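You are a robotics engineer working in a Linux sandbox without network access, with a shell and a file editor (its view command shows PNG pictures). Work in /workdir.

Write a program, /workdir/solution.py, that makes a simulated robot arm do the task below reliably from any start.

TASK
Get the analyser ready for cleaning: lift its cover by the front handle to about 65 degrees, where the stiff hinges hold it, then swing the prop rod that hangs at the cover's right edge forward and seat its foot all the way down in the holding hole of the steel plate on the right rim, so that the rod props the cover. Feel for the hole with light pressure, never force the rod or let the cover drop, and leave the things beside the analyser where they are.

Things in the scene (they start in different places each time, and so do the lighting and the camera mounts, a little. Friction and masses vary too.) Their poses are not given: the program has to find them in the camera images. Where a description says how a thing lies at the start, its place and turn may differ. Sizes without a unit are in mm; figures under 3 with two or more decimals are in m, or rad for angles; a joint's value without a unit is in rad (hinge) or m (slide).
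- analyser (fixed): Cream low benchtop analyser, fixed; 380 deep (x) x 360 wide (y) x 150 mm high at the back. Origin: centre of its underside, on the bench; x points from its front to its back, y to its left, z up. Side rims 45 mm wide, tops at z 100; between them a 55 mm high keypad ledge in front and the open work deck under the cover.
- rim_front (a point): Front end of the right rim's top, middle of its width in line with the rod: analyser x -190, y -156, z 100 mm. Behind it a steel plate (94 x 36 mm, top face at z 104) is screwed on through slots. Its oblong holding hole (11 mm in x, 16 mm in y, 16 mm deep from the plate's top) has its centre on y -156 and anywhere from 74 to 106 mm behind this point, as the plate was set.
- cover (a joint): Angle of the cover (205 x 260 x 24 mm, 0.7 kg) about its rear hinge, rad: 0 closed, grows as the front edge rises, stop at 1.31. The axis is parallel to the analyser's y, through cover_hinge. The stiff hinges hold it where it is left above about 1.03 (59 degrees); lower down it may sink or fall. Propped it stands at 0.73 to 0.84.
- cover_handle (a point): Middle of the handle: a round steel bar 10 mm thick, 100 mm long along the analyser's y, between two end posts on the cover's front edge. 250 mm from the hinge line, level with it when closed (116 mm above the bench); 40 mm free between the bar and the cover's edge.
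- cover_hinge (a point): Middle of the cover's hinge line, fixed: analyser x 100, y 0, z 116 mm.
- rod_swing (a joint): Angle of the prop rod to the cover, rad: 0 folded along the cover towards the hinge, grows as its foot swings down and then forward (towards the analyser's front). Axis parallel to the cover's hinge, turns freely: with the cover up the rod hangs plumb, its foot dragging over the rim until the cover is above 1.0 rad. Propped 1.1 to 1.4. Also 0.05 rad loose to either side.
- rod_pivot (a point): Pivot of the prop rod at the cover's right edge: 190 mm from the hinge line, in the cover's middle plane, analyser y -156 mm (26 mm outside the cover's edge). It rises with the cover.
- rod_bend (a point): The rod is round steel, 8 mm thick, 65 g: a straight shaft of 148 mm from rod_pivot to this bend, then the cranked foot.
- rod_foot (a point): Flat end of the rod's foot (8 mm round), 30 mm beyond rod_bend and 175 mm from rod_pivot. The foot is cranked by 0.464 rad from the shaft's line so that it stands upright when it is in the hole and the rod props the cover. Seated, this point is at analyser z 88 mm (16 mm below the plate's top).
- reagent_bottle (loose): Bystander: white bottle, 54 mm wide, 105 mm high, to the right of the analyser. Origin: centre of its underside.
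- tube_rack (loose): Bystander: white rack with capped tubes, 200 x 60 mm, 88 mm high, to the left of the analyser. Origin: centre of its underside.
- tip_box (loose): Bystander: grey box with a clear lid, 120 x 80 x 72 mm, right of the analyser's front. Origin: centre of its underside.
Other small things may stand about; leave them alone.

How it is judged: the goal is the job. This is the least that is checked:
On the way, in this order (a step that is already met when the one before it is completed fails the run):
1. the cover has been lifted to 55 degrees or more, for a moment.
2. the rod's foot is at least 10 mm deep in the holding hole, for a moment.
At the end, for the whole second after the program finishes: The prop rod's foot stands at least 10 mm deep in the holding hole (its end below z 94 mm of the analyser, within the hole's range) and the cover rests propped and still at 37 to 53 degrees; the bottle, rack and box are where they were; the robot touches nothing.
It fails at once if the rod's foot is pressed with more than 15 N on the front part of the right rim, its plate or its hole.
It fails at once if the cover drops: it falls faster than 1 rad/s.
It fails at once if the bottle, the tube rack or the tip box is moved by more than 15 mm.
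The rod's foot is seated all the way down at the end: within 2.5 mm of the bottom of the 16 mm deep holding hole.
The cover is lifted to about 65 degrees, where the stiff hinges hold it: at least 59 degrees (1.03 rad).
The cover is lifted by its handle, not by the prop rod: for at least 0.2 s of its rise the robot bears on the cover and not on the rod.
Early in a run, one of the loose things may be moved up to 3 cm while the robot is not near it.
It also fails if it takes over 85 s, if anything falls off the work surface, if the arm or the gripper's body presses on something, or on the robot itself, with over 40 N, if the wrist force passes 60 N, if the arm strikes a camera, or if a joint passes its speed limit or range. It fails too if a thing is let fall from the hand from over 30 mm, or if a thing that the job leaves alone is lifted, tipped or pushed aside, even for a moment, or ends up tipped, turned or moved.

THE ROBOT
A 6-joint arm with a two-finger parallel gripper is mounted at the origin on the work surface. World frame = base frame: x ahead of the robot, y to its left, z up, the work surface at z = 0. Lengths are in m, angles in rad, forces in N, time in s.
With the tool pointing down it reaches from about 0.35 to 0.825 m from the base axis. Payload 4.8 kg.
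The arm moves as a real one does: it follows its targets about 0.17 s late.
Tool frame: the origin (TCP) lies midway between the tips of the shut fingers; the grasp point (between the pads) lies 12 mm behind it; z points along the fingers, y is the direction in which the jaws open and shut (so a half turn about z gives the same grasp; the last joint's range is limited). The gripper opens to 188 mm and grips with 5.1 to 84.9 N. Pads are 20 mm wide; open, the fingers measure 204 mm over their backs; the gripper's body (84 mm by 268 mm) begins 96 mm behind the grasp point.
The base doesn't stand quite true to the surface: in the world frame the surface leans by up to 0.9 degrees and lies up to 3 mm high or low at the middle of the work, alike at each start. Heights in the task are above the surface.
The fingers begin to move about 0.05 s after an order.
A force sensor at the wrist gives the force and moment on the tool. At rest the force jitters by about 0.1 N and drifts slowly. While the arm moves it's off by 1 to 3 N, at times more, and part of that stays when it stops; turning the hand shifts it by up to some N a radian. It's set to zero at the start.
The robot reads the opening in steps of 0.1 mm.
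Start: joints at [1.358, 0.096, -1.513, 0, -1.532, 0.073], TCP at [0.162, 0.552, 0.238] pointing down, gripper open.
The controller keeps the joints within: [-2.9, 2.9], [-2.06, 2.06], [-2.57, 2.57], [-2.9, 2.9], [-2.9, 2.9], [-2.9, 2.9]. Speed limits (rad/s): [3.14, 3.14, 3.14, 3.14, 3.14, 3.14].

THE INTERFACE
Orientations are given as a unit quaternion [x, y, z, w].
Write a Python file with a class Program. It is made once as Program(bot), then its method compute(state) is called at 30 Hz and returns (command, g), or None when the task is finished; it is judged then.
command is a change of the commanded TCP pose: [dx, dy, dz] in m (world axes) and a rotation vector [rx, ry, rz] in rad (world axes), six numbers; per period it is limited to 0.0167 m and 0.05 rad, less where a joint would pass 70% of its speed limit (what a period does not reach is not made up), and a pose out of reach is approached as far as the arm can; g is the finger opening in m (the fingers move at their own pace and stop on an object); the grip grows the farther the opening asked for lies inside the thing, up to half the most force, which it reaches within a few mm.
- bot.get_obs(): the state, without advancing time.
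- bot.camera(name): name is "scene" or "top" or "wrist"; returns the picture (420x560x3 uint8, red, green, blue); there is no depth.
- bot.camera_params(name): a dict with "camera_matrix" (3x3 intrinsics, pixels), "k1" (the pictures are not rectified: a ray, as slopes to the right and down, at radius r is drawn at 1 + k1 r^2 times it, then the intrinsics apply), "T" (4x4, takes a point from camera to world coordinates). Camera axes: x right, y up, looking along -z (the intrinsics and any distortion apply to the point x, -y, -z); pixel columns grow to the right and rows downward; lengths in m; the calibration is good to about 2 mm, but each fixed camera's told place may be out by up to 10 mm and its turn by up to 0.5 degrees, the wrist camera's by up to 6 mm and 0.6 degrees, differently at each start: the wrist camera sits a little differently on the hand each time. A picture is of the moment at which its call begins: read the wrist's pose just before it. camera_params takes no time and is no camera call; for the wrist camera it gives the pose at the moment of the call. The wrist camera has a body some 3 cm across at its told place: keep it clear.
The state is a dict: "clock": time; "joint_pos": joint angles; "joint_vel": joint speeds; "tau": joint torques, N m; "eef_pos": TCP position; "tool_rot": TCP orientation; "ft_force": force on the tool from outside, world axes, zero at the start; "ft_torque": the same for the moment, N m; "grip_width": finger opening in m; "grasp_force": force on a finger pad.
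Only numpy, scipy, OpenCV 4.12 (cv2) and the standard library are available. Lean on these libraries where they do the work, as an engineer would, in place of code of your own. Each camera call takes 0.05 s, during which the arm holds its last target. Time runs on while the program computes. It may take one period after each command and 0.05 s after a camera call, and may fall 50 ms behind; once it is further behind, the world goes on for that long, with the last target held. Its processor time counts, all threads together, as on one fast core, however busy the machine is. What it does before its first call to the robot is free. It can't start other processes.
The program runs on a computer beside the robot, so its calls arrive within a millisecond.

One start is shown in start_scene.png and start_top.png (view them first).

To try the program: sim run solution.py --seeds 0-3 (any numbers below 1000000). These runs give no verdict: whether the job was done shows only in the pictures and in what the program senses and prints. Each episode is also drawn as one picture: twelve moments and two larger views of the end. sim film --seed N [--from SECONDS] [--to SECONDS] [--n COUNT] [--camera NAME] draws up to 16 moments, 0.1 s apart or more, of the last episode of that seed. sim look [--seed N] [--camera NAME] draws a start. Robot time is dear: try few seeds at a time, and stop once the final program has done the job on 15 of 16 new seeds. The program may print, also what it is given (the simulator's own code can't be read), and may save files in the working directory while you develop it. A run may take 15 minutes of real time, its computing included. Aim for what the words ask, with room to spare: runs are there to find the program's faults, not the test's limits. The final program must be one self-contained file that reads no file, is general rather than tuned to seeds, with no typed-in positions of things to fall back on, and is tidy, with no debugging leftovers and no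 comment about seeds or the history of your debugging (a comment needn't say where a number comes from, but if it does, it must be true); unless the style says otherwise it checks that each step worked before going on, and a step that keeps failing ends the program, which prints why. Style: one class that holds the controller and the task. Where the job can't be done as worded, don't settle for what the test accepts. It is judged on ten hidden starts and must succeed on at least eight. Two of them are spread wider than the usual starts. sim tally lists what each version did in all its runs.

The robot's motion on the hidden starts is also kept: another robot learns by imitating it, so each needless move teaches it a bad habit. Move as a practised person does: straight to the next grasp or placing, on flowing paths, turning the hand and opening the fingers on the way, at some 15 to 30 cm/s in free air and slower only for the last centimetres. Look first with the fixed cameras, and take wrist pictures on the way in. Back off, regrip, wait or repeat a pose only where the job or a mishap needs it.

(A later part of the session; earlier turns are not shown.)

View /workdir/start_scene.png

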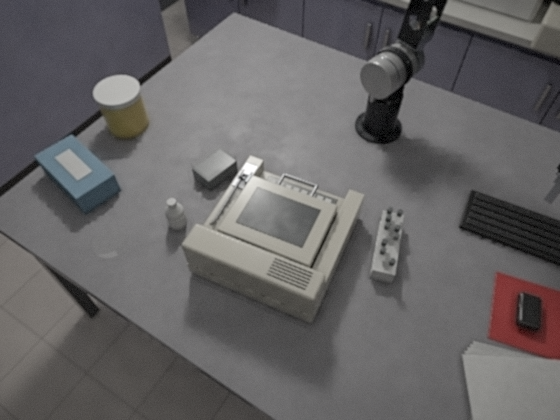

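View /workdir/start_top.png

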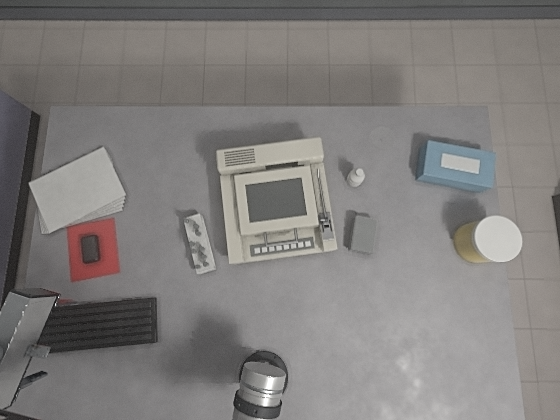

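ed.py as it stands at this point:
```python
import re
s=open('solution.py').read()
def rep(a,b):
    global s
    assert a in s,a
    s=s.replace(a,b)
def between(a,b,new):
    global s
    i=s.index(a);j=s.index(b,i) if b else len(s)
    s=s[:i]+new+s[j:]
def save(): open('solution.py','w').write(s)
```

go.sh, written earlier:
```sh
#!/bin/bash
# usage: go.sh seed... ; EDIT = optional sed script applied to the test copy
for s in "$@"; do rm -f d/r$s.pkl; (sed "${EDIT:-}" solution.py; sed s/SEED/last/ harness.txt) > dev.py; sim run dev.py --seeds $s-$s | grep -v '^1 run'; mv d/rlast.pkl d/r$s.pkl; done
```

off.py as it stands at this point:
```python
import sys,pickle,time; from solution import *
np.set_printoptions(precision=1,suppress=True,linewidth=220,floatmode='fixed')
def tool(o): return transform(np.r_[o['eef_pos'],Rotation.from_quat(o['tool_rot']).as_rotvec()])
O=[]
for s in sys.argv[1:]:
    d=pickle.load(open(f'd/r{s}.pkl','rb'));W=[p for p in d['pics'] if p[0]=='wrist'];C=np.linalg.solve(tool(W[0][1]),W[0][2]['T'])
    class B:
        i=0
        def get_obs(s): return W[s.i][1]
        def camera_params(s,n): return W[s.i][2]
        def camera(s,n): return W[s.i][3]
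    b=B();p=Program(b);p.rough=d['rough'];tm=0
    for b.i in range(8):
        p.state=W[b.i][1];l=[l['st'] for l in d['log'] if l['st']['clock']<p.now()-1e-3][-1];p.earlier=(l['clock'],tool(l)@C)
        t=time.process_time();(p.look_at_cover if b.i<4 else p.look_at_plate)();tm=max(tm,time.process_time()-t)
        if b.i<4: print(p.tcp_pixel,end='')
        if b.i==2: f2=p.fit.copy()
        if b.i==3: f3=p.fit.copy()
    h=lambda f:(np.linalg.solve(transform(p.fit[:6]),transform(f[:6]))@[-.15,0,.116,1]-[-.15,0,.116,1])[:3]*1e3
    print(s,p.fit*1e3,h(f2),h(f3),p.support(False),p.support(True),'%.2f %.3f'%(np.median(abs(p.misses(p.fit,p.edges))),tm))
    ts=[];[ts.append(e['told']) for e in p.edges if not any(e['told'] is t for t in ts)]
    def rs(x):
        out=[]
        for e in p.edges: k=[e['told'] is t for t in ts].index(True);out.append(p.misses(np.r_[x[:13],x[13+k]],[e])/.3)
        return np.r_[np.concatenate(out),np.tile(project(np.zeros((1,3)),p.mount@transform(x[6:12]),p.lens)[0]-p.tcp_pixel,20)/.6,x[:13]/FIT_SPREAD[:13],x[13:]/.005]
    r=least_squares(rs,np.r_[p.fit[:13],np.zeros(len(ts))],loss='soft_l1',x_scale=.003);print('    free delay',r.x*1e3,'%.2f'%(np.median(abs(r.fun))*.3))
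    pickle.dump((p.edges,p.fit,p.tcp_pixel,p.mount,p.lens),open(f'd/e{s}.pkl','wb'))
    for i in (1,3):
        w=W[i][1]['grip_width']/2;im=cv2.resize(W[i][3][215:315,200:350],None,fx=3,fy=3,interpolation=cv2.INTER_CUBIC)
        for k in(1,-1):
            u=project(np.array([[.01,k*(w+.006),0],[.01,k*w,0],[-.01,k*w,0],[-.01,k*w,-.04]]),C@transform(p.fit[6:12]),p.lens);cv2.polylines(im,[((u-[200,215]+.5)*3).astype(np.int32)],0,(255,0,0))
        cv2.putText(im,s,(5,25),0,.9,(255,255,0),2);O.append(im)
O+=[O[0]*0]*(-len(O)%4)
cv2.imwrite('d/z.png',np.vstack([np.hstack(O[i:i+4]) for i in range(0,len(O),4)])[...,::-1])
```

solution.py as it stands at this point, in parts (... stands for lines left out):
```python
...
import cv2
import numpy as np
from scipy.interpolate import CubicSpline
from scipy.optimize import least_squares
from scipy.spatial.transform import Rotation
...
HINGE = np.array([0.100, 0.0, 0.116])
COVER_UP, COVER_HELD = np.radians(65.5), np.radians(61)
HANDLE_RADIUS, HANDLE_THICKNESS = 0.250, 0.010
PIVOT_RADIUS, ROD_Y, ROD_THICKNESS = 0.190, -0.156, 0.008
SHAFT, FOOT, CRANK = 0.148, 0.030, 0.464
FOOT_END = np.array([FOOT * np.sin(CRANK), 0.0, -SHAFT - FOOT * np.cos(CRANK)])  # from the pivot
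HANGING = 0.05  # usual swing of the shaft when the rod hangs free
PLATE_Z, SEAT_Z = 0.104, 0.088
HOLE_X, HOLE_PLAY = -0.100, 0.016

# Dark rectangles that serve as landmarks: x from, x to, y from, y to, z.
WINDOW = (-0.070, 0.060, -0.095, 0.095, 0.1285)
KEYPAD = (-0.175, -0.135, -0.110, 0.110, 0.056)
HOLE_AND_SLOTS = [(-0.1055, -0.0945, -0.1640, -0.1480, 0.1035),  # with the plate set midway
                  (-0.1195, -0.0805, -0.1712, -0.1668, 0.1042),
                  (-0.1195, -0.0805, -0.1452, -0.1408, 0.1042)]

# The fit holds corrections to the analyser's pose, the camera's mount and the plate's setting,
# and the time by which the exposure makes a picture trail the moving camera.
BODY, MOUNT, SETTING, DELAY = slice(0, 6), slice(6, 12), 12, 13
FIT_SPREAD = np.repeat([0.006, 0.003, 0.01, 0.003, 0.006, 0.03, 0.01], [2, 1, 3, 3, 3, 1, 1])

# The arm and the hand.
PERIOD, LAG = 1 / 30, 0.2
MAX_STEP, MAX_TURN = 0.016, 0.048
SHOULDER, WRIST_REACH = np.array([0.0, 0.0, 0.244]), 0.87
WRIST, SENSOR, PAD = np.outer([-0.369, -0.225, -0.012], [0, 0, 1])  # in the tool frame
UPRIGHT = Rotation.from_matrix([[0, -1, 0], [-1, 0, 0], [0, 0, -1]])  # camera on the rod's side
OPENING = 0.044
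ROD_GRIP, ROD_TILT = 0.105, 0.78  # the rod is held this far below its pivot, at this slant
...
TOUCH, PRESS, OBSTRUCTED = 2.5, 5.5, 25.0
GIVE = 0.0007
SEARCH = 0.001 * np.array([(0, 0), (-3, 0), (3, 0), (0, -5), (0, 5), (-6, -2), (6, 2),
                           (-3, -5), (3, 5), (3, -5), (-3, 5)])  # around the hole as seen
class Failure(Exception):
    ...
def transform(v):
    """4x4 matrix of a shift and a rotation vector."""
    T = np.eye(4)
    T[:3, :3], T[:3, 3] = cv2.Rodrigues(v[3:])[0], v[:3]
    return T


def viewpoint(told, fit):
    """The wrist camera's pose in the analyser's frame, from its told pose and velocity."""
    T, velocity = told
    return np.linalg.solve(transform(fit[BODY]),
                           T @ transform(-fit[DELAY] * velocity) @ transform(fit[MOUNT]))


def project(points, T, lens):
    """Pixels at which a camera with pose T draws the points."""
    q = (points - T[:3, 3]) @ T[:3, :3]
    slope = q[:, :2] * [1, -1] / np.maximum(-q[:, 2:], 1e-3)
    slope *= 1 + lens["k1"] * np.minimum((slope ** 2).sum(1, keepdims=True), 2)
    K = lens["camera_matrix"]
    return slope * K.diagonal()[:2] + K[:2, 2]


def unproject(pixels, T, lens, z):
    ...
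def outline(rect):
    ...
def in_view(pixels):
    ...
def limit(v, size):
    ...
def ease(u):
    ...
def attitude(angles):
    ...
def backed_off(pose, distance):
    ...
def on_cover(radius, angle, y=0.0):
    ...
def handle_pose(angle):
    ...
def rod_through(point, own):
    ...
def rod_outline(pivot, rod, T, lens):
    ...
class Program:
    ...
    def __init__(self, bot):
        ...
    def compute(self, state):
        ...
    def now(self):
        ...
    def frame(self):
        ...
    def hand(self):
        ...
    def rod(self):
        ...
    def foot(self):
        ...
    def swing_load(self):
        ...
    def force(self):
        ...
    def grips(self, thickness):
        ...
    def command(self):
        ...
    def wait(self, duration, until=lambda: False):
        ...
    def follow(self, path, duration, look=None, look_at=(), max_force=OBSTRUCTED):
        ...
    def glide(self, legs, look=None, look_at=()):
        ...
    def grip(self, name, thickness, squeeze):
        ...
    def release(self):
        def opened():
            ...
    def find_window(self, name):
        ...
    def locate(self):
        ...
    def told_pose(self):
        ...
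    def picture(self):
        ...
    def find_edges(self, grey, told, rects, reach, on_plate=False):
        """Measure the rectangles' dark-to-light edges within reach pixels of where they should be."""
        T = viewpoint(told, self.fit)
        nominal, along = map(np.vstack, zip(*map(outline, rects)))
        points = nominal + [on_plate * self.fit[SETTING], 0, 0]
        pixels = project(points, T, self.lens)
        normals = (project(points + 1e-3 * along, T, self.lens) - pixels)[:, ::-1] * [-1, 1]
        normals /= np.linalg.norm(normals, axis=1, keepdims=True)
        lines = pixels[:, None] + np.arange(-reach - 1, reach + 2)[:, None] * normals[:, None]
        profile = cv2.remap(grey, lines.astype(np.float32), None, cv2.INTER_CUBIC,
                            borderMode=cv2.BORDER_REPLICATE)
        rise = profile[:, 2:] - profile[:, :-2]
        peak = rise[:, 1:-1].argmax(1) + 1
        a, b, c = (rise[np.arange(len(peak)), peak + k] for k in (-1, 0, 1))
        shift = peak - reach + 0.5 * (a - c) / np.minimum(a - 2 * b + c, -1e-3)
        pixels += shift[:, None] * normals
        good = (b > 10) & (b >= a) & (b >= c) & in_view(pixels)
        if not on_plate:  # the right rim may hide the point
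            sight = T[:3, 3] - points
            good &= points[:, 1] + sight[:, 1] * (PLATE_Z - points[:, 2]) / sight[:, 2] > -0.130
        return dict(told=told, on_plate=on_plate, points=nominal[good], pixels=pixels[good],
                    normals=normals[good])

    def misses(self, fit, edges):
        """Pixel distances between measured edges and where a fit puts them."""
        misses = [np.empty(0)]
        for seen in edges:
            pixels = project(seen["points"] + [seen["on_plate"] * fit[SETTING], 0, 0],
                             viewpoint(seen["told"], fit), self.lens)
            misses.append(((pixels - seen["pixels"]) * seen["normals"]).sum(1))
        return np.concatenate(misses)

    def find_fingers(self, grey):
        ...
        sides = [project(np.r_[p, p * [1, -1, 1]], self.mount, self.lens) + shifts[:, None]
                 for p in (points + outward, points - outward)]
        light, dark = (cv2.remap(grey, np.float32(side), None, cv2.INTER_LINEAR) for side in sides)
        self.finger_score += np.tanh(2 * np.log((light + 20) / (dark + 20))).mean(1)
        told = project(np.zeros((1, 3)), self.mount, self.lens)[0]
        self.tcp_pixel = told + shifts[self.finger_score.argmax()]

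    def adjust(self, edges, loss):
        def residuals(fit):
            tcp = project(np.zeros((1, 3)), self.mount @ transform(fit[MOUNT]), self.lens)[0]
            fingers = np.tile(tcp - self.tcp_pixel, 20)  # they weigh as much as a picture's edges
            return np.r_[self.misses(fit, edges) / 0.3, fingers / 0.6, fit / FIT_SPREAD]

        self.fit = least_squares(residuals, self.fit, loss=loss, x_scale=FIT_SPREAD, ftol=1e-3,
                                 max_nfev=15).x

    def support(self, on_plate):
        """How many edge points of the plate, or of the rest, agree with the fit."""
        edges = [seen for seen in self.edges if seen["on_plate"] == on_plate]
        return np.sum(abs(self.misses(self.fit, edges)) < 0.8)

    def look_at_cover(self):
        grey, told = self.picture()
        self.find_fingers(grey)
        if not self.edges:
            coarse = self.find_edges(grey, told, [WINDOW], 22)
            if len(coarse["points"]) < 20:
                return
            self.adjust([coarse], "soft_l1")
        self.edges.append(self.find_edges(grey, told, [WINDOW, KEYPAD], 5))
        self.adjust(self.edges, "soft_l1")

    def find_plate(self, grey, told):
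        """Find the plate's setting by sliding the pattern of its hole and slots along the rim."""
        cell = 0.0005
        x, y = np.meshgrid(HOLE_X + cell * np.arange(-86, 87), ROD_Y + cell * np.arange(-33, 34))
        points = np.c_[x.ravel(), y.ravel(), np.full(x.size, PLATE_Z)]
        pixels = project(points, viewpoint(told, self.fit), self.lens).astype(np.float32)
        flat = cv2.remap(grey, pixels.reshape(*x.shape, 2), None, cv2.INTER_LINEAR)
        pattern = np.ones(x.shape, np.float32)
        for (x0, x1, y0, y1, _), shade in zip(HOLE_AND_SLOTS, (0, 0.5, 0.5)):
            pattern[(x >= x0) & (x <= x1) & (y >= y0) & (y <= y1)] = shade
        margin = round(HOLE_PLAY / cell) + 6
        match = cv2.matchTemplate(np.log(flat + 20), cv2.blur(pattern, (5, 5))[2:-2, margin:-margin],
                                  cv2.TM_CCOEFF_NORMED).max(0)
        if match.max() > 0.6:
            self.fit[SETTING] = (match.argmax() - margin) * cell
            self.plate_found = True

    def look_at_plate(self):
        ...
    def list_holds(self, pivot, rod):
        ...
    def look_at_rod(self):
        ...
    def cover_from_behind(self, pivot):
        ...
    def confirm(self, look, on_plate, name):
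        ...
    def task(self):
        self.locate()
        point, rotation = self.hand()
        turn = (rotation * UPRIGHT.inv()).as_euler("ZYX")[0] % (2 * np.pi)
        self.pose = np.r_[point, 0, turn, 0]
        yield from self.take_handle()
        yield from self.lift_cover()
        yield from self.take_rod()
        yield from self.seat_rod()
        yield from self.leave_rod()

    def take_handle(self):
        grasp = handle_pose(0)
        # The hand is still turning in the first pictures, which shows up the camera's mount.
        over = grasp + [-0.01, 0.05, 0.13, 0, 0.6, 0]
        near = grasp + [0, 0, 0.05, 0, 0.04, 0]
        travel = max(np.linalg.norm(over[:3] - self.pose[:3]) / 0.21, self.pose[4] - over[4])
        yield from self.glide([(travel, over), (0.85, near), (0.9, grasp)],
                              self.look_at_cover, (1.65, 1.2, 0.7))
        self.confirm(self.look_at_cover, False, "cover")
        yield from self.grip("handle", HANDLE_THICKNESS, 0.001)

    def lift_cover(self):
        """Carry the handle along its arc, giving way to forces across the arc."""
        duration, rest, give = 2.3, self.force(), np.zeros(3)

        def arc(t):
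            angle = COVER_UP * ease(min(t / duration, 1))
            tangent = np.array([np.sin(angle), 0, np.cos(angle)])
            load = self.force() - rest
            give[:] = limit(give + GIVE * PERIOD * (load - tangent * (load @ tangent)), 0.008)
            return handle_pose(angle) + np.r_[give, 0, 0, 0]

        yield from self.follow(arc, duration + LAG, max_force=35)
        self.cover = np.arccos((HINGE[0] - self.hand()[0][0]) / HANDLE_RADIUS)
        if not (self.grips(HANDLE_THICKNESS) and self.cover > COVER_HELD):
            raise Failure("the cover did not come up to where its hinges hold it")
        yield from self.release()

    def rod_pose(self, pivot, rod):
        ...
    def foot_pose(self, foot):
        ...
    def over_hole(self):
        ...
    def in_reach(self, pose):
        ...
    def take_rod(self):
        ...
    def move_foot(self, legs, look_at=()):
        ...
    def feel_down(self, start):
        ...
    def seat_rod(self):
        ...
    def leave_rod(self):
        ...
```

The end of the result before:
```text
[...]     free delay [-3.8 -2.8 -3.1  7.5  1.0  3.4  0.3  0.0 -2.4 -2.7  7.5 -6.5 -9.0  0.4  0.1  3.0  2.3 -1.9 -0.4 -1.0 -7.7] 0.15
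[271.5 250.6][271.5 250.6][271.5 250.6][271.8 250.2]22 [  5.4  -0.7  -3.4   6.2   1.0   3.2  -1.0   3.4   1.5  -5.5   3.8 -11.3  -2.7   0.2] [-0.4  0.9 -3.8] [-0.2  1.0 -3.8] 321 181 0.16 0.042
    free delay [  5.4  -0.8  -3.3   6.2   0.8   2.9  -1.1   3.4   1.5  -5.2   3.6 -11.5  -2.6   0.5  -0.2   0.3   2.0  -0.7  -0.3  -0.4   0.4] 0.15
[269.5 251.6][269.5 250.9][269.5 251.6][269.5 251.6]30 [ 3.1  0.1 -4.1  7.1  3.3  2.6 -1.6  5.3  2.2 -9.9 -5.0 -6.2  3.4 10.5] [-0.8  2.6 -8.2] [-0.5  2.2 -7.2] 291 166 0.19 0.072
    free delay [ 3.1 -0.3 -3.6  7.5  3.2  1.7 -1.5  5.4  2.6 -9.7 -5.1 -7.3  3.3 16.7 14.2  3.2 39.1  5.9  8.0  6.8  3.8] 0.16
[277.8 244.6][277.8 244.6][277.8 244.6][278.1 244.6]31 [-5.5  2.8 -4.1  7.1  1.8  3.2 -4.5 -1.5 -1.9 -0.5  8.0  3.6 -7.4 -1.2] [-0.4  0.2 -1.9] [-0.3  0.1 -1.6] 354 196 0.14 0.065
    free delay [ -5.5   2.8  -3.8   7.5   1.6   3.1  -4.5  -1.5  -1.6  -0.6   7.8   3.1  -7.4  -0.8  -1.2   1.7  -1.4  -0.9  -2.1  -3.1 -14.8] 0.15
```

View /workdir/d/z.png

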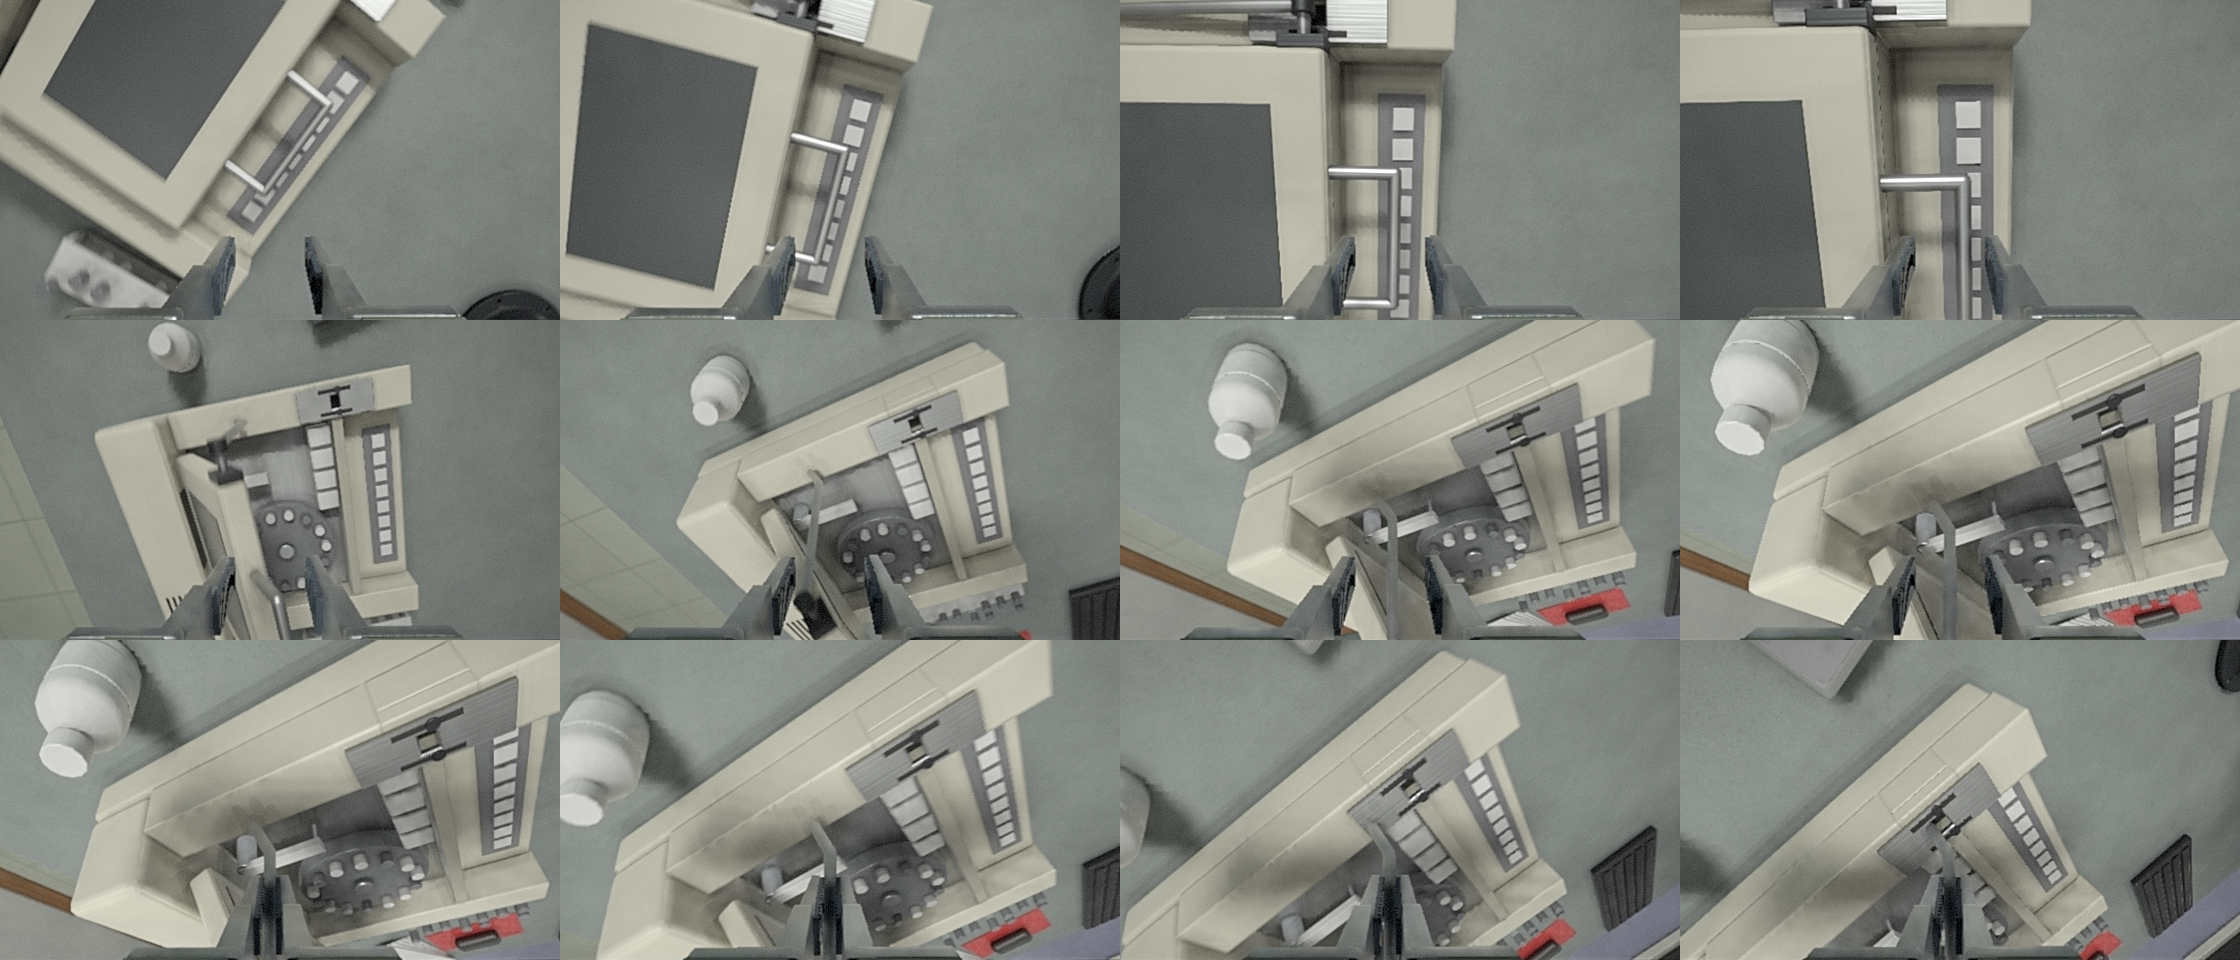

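```bash
cd /workdir; python3 - <<'E'
from ed import *
between('# and the time by','\n# The arm','''# and the time by which a picture trails the moving camera: at its middle row, and from top to bottom.
BODY, MOUNT, SETTING, DELAY = slice(0, 6), slice(6, 12), 12, slice(13, 15)
FIT_SPREAD = np.repeat([0.006, 0.002, 0.008, 0.003, 0.006, 0.03, 0.01], [2, 1, 3, 3, 3, 1, 2])
''')
between('def viewpoint','def project(','''def viewpoint(told, fit, later=0.0):
    """The wrist camera's pose in the analyser's frame, from its told pose and velocity."""
    T, velocity = told
    return np.linalg.solve(transform(fit[BODY]), T @ transform(later * velocity) @ transform(fit[MOUNT]))


''')
rep('''        lines = pixels[:, None] + np''','''        flow = (project(points, viewpoint(told, self.fit, 0.01), self.lens) - pixels) / 0.01
        rows = np.c_[np.ones(len(pixels)), pixels[:, 1] / len(grey) - 0.5]
        trail = -(flow * normals).sum(1, keepdims=True) * rows  # an edge's shift per second of delay
        pixels += (trail @ self.fit[DELAY])[:, None] * normals
        lines = pixels[:, None] + np''')
rep('dict(told=told,','dict(camera=told[0],');rep('normals=normals[good])','normals=normals[good], trail=trail[good])')
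rep('        misses = [np.e','        inverse, mount = np.linalg.inv(transform(fit[BODY])), transform(fit[MOUNT])\n        misses = [np.e')
rep('viewpoint(seen["told"], fit)','inverse @ seen["camera"] @ mount')
rep('''* seen["normals"]).sum(1))''','''* seen["normals"]).sum(1)
                          + seen["trail"] @ fit[DELAY])''')
between('    def adjust','    def support','''    def adjust(self, edges, tolerance):
        """Fit to the edges and the fingers; edge points beyond the tolerance (pixels) count little."""
        def residuals(fit):
            misses = self.misses(fit, edges)
            tcp = project(np.zeros((1, 3)), self.mount @ transform(fit[MOUNT]), self.lens)[0]
            softened = tolerance * np.sign(misses) * np.sqrt(np.log1p((misses / tolerance) ** 2))
            return np.r_[softened / 0.6, (tcp - self.tcp_pixel) / 0.3, fit / FIT_SPREAD]

        self.fit = least_squares(residuals, self.fit, x_scale=FIT_SPREAD, ftol=3e-3, max_nfev=12).x

''')
rep('[coarse], "soft_l1"','[coarse], 5.0');rep('"soft_l1"','1.0');rep('"cauchy"','0.5')
save()
E
sed -i '/ts=\[\]/,/free delay/d; /print(p.tcp_pixel/d' off.py
cat > joint.py <<'E'
import sys,pickle; from solution import *
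np.set_printoptions(precision=2,suppress=True,linewidth=220,floatmode='fixed')
E=[pickle.load(open(f'd/e{s}.pkl','rb')) for s in sys.argv[1:]]
names='wx wy kx0 kx1 ky kz hx hy hz sx sy_in sy_out sz plate_y frow f k1 cx cy'.split();n=len(names)
def J(P):
    j=np.zeros((len(P),3,n));c=np.isclose;x,y,z=P.T
    w=c(z,WINDOW[4]);j[:,0,0]=w*(1.*c(x,WINDOW[1])-c(x,WINDOW[0]));j[:,1,1]=w*(1.*c(y,WINDOW[3])-c(y,WINDOW[2]))
    k=c(z,KEYPAD[4]);j[:,0,2]=k*c(x,KEYPAD[0]);j[:,0,3]=k*c(x,KEYPAD[1]);j[:,1,4]=k*(1.*c(y,KEYPAD[3])-c(y,KEYPAD[2]));j[:,2,5]=k
    H,A,B=HOLE_AND_SLOTS;h=c(z,H[4]);j[:,0,6]=h*(1.*c(x,H[1])-c(x,H[0]));j[:,1,7]=h*(1.*c(y,H[3])-c(y,H[2]));j[:,2,8]=h
    s=c(z,A[4]);j[:,0,9]=s*(1.*c(x,A[1])-c(x,A[0]));j[:,1,10]=s*(1.*c(y,B[2])-c(y,A[3]));j[:,1,11]=s*(1.*c(y,B[3])-c(y,A[2]));j[:,2,12]=s;j[:,1,13]=s|h
    return j
for e in E:
    for q in e[0]: q['J']=J(q['points'])
def one(g,f,e):
    ed,_,tp,mt,l=e;l=dict(l);K=l['camera_matrix'].copy();K[[0,1],[0,1]]*=1+g[15];K[:2,2]+=g[17:19]*1e3;l['camera_matrix']=K;l['k1']+=g[16]
    class S: lens=l
    m=Program.misses(S,f,[dict(q,points=q['points']+q['J']@g) for q in ed])
    return np.r_[.4*np.sign(m)*np.sqrt(np.log1p((m/.4)**2))/.3,(project(np.zeros((1,3)),mt@transform(f[6:12]),l)[0]-tp+[0,g[14]*1e3])/.3,f/FIT_SPREAD/1.5]
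for free in (0,1):
    g=np.zeros(n);F=[e[1].copy() for e in E];sg=np.r_[np.full(15,.002),np.full(4,.01 if free else 1e-7)]
    for it in range(12):
        A=[np.c_[np.diag(1/sg),np.zeros((n,15*len(E)))]];b=[g/sg]
        for i,(f,e) in enumerate(zip(F,E)):
            r=one(g,f,e);a=np.zeros((len(r),n+15*len(E)))
            for k in range(n): a[:,k]=(one(g+1e-6*np.eye(n)[k],f,e)-r)/1e-6
            for k in range(15): a[:,n+15*i+k]=(one(g,f+1e-6*np.eye(15)[k],e)-r)/1e-6
            A.append(a);b.append(r)
        dx=-.7*np.linalg.lstsq(np.vstack(A),np.concatenate(b))[0];g+=dx[:n];F=[f+dx[n+15*i:n+15*i+15] for i,f in enumerate(F)]
    print(dict(zip(names,(g*1e3).round(2).tolist())),sum((r**2).sum() for r in b))
    for s,f,r in zip(sys.argv[1:],F,b[1:]): print(s,f*1e3,'%.2f'%(np.median(abs(r))*.3))
E
export OMP_NUM_THREADS=1; S="0 1 4 9 10 20 21 22 30 31"; python3 off.py $S; python3 joint.py $S
```

```text
0 [ 2.1  1.8 -4.5  4.7  0.5  9.1 -3.8  4.7 -2.0  0.7 -6.7 -9.2 11.2  0.2  2.6] [-0.3 -0.3  0.3] [-0.3 -0.4  0.3] 328 199 0.19 0.048
1 [ -1.5  -6.3  -3.1   5.2  -0.4   1.2   3.0   3.7  -1.0   0.7  -0.2  -7.9 -12.1  -0.4   1.7] [-0.3 -0.1 -0.2] [-0.3 -0.1 -0.6] 357 195 0.14 0.030
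4 [  6.9   4.2  -3.3   7.9   0.2   5.5  -1.0  -1.5   3.2   1.5   0.1 -10.0  14.5  -0.2   1.9] [-0.2  0.0 -0.6] [-0.2  0.1 -1.3] 351 185 0.15 0.036
9 [-5.4 -5.0 -3.9  8.8  1.8 -0.3 -2.7  2.9 -1.5 -7.5  4.5 -6.6 -6.2  4.7  5.0] [-0.3  0.2  0.1] [-0.4 -0.1 -0.0] 339 180 0.25 0.036
10 [ -0.9  -3.7  -4.6   7.1   3.1   9.3   2.3   4.3   3.0  -2.5  -3.3  -7.4 -12.0  -0.4   2.5] [-0.2  0.0 -0.8] [-0.3 -0.0 -0.9] 356 187 0.15 0.039
20 [ 0.0  5.8 -3.6  7.0  0.7  9.5 -1.4  0.9 -2.4  4.7 -0.9 -8.4  9.7  0.2  3.6] [-0.2 -0.5  1.0] [-0.2 -0.5  0.6] 353 189 0.15 0.032
21 [-3.6 -2.8 -3.1  7.5 -0.0  3.3  0.2 -0.0 -2.6 -2.5  7.7 -6.3 -8.9  0.3  1.9] [-0.1 -0.4  0.6] [-0.3 -0.4 -0.0] 356 195 0.15 0.034
22 [  5.5  -0.7  -3.0   6.7  -0.2   2.9  -1.0   3.3   1.6  -5.2   3.9 -12.0  -2.6   1.2   3.5] [-0.3  0.1 -1.1] [-0.2  0.2 -1.1] 320 182 0.16 0.031
30 [ 3.3  0.1 -3.8  7.2  2.0  2.4 -1.6  5.2  2.4 -9.6 -4.4 -6.8  3.4 12.6 12.7] [-0.4  0.3 -1.5] [-0.4  0.2 -1.3] 314 186 0.18 0.039
31 [-5.4  2.7 -3.6  7.4  0.8  2.3 -4.4 -1.6 -1.6 -0.2  8.4  2.4 -7.3 -0.6  1.8] [-0.3 -0.7  1.3] [-0.1 -0.7  1.1] 353 195 0.13 0.034
{'wx': 0.06, 'wy': -0.1, 'kx0': -0.26, 'kx1': -0.26, 'ky': 0.05, 'kz': 1.08, 'hx': 0.28, 'hy': -0.06, 'hz': 1.21, 'sx': 0.26, 'sy_in': 0.18, 'sy_out': 0.17, 'sz': 0.92, 'plate_y': 0.01, 'frow': 1.43, 'f': 0.0, 'k1': 0.0, 'cx': -0.0, 'cy': 0.0} 3317.7017680328845
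0 [  2.27   2.09  -4.56   5.68  -0.90   8.17  -3.72   3.82  -1.51   1.75  -6.91 -10.45  11.22  -0.87  -2.22] 0.14
1 [ -1.25  -6.31  -3.05   5.15  -2.04  -0.93   3.23   2.79  -0.54   2.21   0.25 -10.24 -12.11  -1.35  -3.00] 0.11
4 [  7.21   4.21  -3.40   8.19  -1.39   3.85  -0.92  -2.37   3.62   2.91   0.25 -11.94  14.54  -1.10  -1.74] 0.11
9 [-5.10 -4.68 -4.18  9.09  0.38 -0.80 -2.95  2.08 -1.37 -6.33  3.77 -7.79 -6.38  3.87  1.30] 0.19
10 [ -0.68  -3.56  -4.68   7.28   1.67   7.83   2.38   3.33   3.45  -1.18  -3.27  -9.21 -12.04  -1.41  -2.38] 0.12
20 [  0.19   5.89  -3.79   7.09  -0.41   8.03  -1.30   0.01  -2.11   6.14  -0.94 -10.14   9.64  -0.69  -1.22] 0.10
21 [-3.29 -2.66 -3.19  7.87 -1.28  1.60  0.26 -0.93 -2.11 -1.33  7.92 -8.12 -8.99 -1.05 -2.84] 0.13
22 [  5.79  -0.73  -2.77   6.70  -2.02   0.51  -0.76   2.33   2.20  -3.56   4.67 -14.49  -2.64   0.33  -0.80] 0.13
30 [ 3.50  0.31 -3.91  7.15  1.04  1.33 -1.62  4.24  2.70 -8.16 -4.59 -8.80  3.13 12.47  8.89] 0.14
31 [-5.22  2.88 -3.82  7.41 -0.67  1.16 -4.31 -2.43 -1.34  1.00  8.29  1.08 -7.42 -1.37 -2.59] 0.10
{'wx': -0.0, 'wy': -0.16, 'kx0': -0.11, 'kx1': -0.15, 'ky': 0.05, 'kz': 0.55, 'hx': 0.27, 'hy': -0.05, 'hz': 0.41, 'sx': 0.24, 'sy_in': 0.2, 'sy_out': 0.2, 'sz': 0.14, 'plate_y': 0.08, 'frow': 1.87, 'f': 0.57, 'k1': 3.75, 'cx': -0.54, 'cy': -0.0} 3249.238647160226
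0 [  2.07   1.52  -3.56   4.77   0.46   6.01  -3.65   3.55  -0.16   2.47  -5.15 -12.23  11.20  -1.31  -3.19] 0.15
1 [ -1.50  -6.78  -2.10   4.10  -1.00  -2.55   3.37   2.46   0.69   3.04   2.04 -11.68 -12.10  -1.55  -3.78] 0.10
4 [  7.04   3.63  -2.35   7.25  -0.20   1.54  -0.83  -2.73   4.97   3.87   2.19 -13.97  14.51  -1.41  -2.39] 0.11
9 [-5.33 -5.17 -3.26  8.02  1.53 -2.41 -2.86  1.78 -0.14 -5.45  5.40 -9.22 -6.40  3.72  0.68] 0.18
10 [ -0.92  -4.05  -3.70   6.23   2.71   6.08   2.52   2.97   4.71  -0.29  -1.40 -10.83 -12.03  -1.58  -3.23] 0.12
20 [ -0.00   5.34  -2.75   6.10   0.61   5.98  -1.17  -0.35  -0.78   7.07   0.97 -12.02   9.63  -0.91  -1.99] 0.10
21 [ -3.49  -3.22  -2.10   6.86  -0.31  -0.49   0.40  -1.30  -0.74  -0.34   9.84 -10.09  -8.99  -1.26  -3.48] 0.13
22 [  5.56  -1.11  -1.95   5.57  -0.51  -0.67  -0.76   2.04   3.37  -2.82   6.13 -15.31  -2.78  -0.01  -1.71] 0.13
30 [  3.36  -0.26  -2.93   5.97   2.06  -0.76  -1.51   3.90   3.99  -7.19  -2.64 -10.59   3.13  12.26   7.24] 0.13
31 [-5.42  2.34 -2.74  6.41  0.43 -0.96 -4.21 -2.81  0.01  2.01 10.11 -0.94 -7.40 -1.54 -3.23] 0.10
```

```bash
cd /workdir; python3 - <<'E'
from ed import *
rep('0.095, 0.1285)','0.095, 0.128)');rep('(-0.175, -0.135, -0.110, 0.110, 0.056)','(-0.1752, -0.1352, -0.110, 0.110, 0.0564)')
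rep('(-0.1055, -0.0945, -0.1640, -0.1480, 0.1035)','(-0.1058, -0.0942, -0.1640, -0.1480, 0.1040)')
rep('-0.1195, -0.0805, -0.1712, -0.1668','-0.1198, -0.0802, -0.1714, -0.1670');rep('-0.1195, -0.0805, -0.1452, -0.1408','-0.1198, -0.0802, -0.1450, -0.1406')
rep('0.0094','0.0087');rep('0.003, 0.006, 0.03','0.003, 0.008, 0.03')
rep('''        yield from self.take_handle()
''','''        yield from self.reach_handle()
''');rep('def take_handle','def reach_handle')
rep('''        yield from self.grip("handle", HANDLE_THICKNESS, 0.001)
''','')
rep('''self.force(), np.zeros(3)
''','''self.force(), np.zeros(3)
        yield from self.grip("handle", HANDLE_THICKNESS, 0.001)
''')
rep('Carry the handle along','Grip the handle and carry it along')
between('        pattern = np.ones','        if match.max()','''        hole, *slots = [(x >= x0) & (x <= x1) & (y >= y0) & (y <= y1)
                        for x0, x1, y0, y1, _ in HOLE_AND_SLOTS]
        margin = round(HOLE_PLAY / cell) + 6
        # The hole is dark, unless the light falls on its wall.
        patterns = [cv2.blur(np.float32(-sum(slots) - darkness * hole), (5, 5)) for darkness in (2, 0)]
        match = np.vstack([cv2.matchTemplate(np.log(flat + 20), pattern[2:-2, margin:-margin],
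                                             cv2.TM_CCOEFF_NORMED) for pattern in patterns]).max(0)
''')
rep('match.max() > 0.6','match.max() > 0.55')
save()
s=open('off.py').read()
s=s.replace("        if b.i==2:","""        if b.i>3:
            mt=cv2.matchTemplate;sc=[];cv2.matchTemplate=lambda *a:(sc.append(mt(*a).max()),mt(*a))[1];k=p.fit[12];p.find_plate(*p.picture());print('%.2f/%.1f'%(max(sc),1e3*(p.fit[12]-k)),end=' ');p.fit[12]=k;cv2.matchTemplate=mt
        if b.i==2:""");open('off.py','w').write(s)
E
sed -i 's/take_handle/reach_handle/' sm.py
OMP_NUM_THREADS=1 python3 off.py 0 1 4 9 10 20 21 22 30 31 && ./go.sh 30 && test -f d/r30.pkl && ./go.sh 9 32; python3 sm.py 30 9 32
```

View /workdir/d/z.png

```text
0.94/0.0 0.92/-0.3 0.92/-0.7 0.94/-0.2 0 [  2.3   1.9  -4.1   4.7  -0.9   8.4  -3.8   4.2  -1.7   1.4  -7.0 -10.1  11.2  -0.1   0.4] [-0.3 -0.6  1.2] [-0.2 -0.6  1.2] 342 201 0.16 0.034
0.96/0.2 0.95/-0.3 0.94/-0.3 0.93/0.2 1 [ -1.4  -6.2  -2.5   4.6  -2.2   0.2   3.1   3.1  -0.6   1.5  -0.2  -9.4 -12.2  -0.4  -0.2] [-0.2 -0.2  0.4] [-0.1 -0.2  0.0] 365 197 0.13 0.028
0.96/-0.2 0.93/0.0 0.93/-0.0 0.93/-0.0 4 [  7.1   4.2  -2.8   7.7  -1.7   4.7  -0.9  -2.1   3.6   2.3   0.1 -11.2  14.5  -0.3   0.4] [-0.1  0.0  0.0] [-0.0  0.1 -0.4] 360 191 0.11 0.032
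0.94/0.0 0.96/0.3 0.94/-0.0 0.93/-0.1 9 [-5.3 -4.7 -3.3  8.1  0.2 -0.3 -2.7  2.2 -1.3 -6.5  3.8 -7.7 -6.4  5.1  3.2] [-0.1 -0.1  0.5] [-0.2 -0.2  0.6] 347 195 0.21 0.028
0.95/-0.1 0.91/-0.5 0.92/-0.4 0.93/0.1 10 [ -0.8  -3.7  -4.0   6.7   1.5   8.2   2.4   3.6   3.5  -1.6  -3.3  -9.0 -12.1  -0.4   0.5] [-0.1 -0.1 -0.1] [-0.1 -0.1 -0.1] 364 193 0.13 0.023
0.95/-0.1 0.93/-0.1 0.91/-0.1 0.89/-0.1 20 [ 0.2  5.9 -3.1  6.7 -0.8  8.8 -1.4  0.3 -2.1  5.5 -1.1 -9.6  9.6  0.1  1.5] [-0.1 -0.6  1.8] [-0.1 -0.6  1.6] 361 194 0.11 0.025
0.93/0.6 0.92/0.6 0.93/0.1 0.93/0.5 21 [-3.4 -2.6 -2.6  7.4 -1.6  2.6  0.3 -0.6 -2.2 -2.1  7.7 -7.2 -9.0 -0.2 -0.6] [-0.1 -0.3  0.9] [-0.2 -0.3  0.6] 369 197 0.13 0.026
0.94/0.2 0.93/0.1 0.94/0.1 0.20/0.0 22 [  5.7  -0.6  -2.4   6.4  -2.0   1.7  -0.8   2.6   2.0  -4.2   4.3 -13.3  -2.6   0.9   1.3] [-0.3  0.0 -0.6] [-0.1  0.1 -0.4] 327 184 0.13 0.023
0.94/-0.3 0.80/0.1 0.77/0.2 0.79/-0.2 30 [ 3.4  0.3 -3.3  6.3  0.4  1.8 -1.5  4.5  2.7 -8.7 -4.6 -8.0  3.2 13.1 11.0] [-0.3  0.2 -0.7] [-0.2  0.1 -0.6] 322 191 0.15 0.026
0.93/-0.2 0.92/-0.2 0.94/-0.1 0.94/-0.1 31 [-5.3  2.9 -3.1  6.8 -1.0  1.8 -4.4 -2.2 -1.4  0.6  8.2  1.4 -7.4 -0.5 -0.2] [-0.2 -0.7  1.6] [ 0.0 -0.7  1.6] 362 202 0.11 0.027
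seed 30: ran (17.9 s)
  peaks (forces smoothed over 0.04 s; joint_speed as a share of its limit): {'wrist_N': 8.26, 'joint_speed': 0.26}
seed 30 drawn, picture: /workdir/pics/film_32_30.png
seed 9: ran (18.4 s)
  peaks (forces smoothed over 0.04 s; joint_speed as a share of its limit): {'wrist_N': 8.33, 'joint_speed': 0.29}
seed 9 drawn, picture: /workdir/pics/film_33_9.png
seed 32: ran (17.9 s)
  peaks (forces smoothed over 0.04 s; joint_speed as a share of its limit): {'wrist_N': 7.28, 'joint_speed': 0.25}
seed 32 drawn, picture: /workdir/pics/film_34_32.png
30 at [570.6  -9.5] 3deg T 16.5 cover 64.8 turn -0.5 set 3.2 held [   0.9    1.6 -104.9] sup 327 188 Fmax appr 4 lift 10 torod 4 swing 6 cpu 0.040
     tries 1 foot [-0.1  0.1 -0.8] F0 [-0.5 -0.2 -0.4] dF at end [ 0.2 -0.6  2.5] max dFz 3.6 |dF| 3.6
9 at [ 573.2 -132.2] 8deg T 17.0 cover 64.6 turn -0.5 set -6.5 held [   0.5    1.0 -104.7] sup 349 195 Fmax appr 3 lift 10 torod 5 swing 7 cpu 0.040
     tries 1 foot [-0.1  0.1 -0.5] F0 [-1.9  0.1  0.2] dF at end [0.8 0.1 2.7] max dFz 3.5 |dF| 3.6
32 at [573.6 -19.2] -5deg T 16.5 cover 64.8 turn -0.5 set -3.3 held [   0.1   -0.3 -105.2] sup 296 200 Fmax appr 3 lift 9 torod 4 swing 6 cpu 0.037
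     tries 1 foot [-0.1  0.1 -1.7] F0 [ 0.0 -0.1  0.5] dF at end [-0.9  0.2  3.3] max dFz 4.0 |dF| 4.1
```

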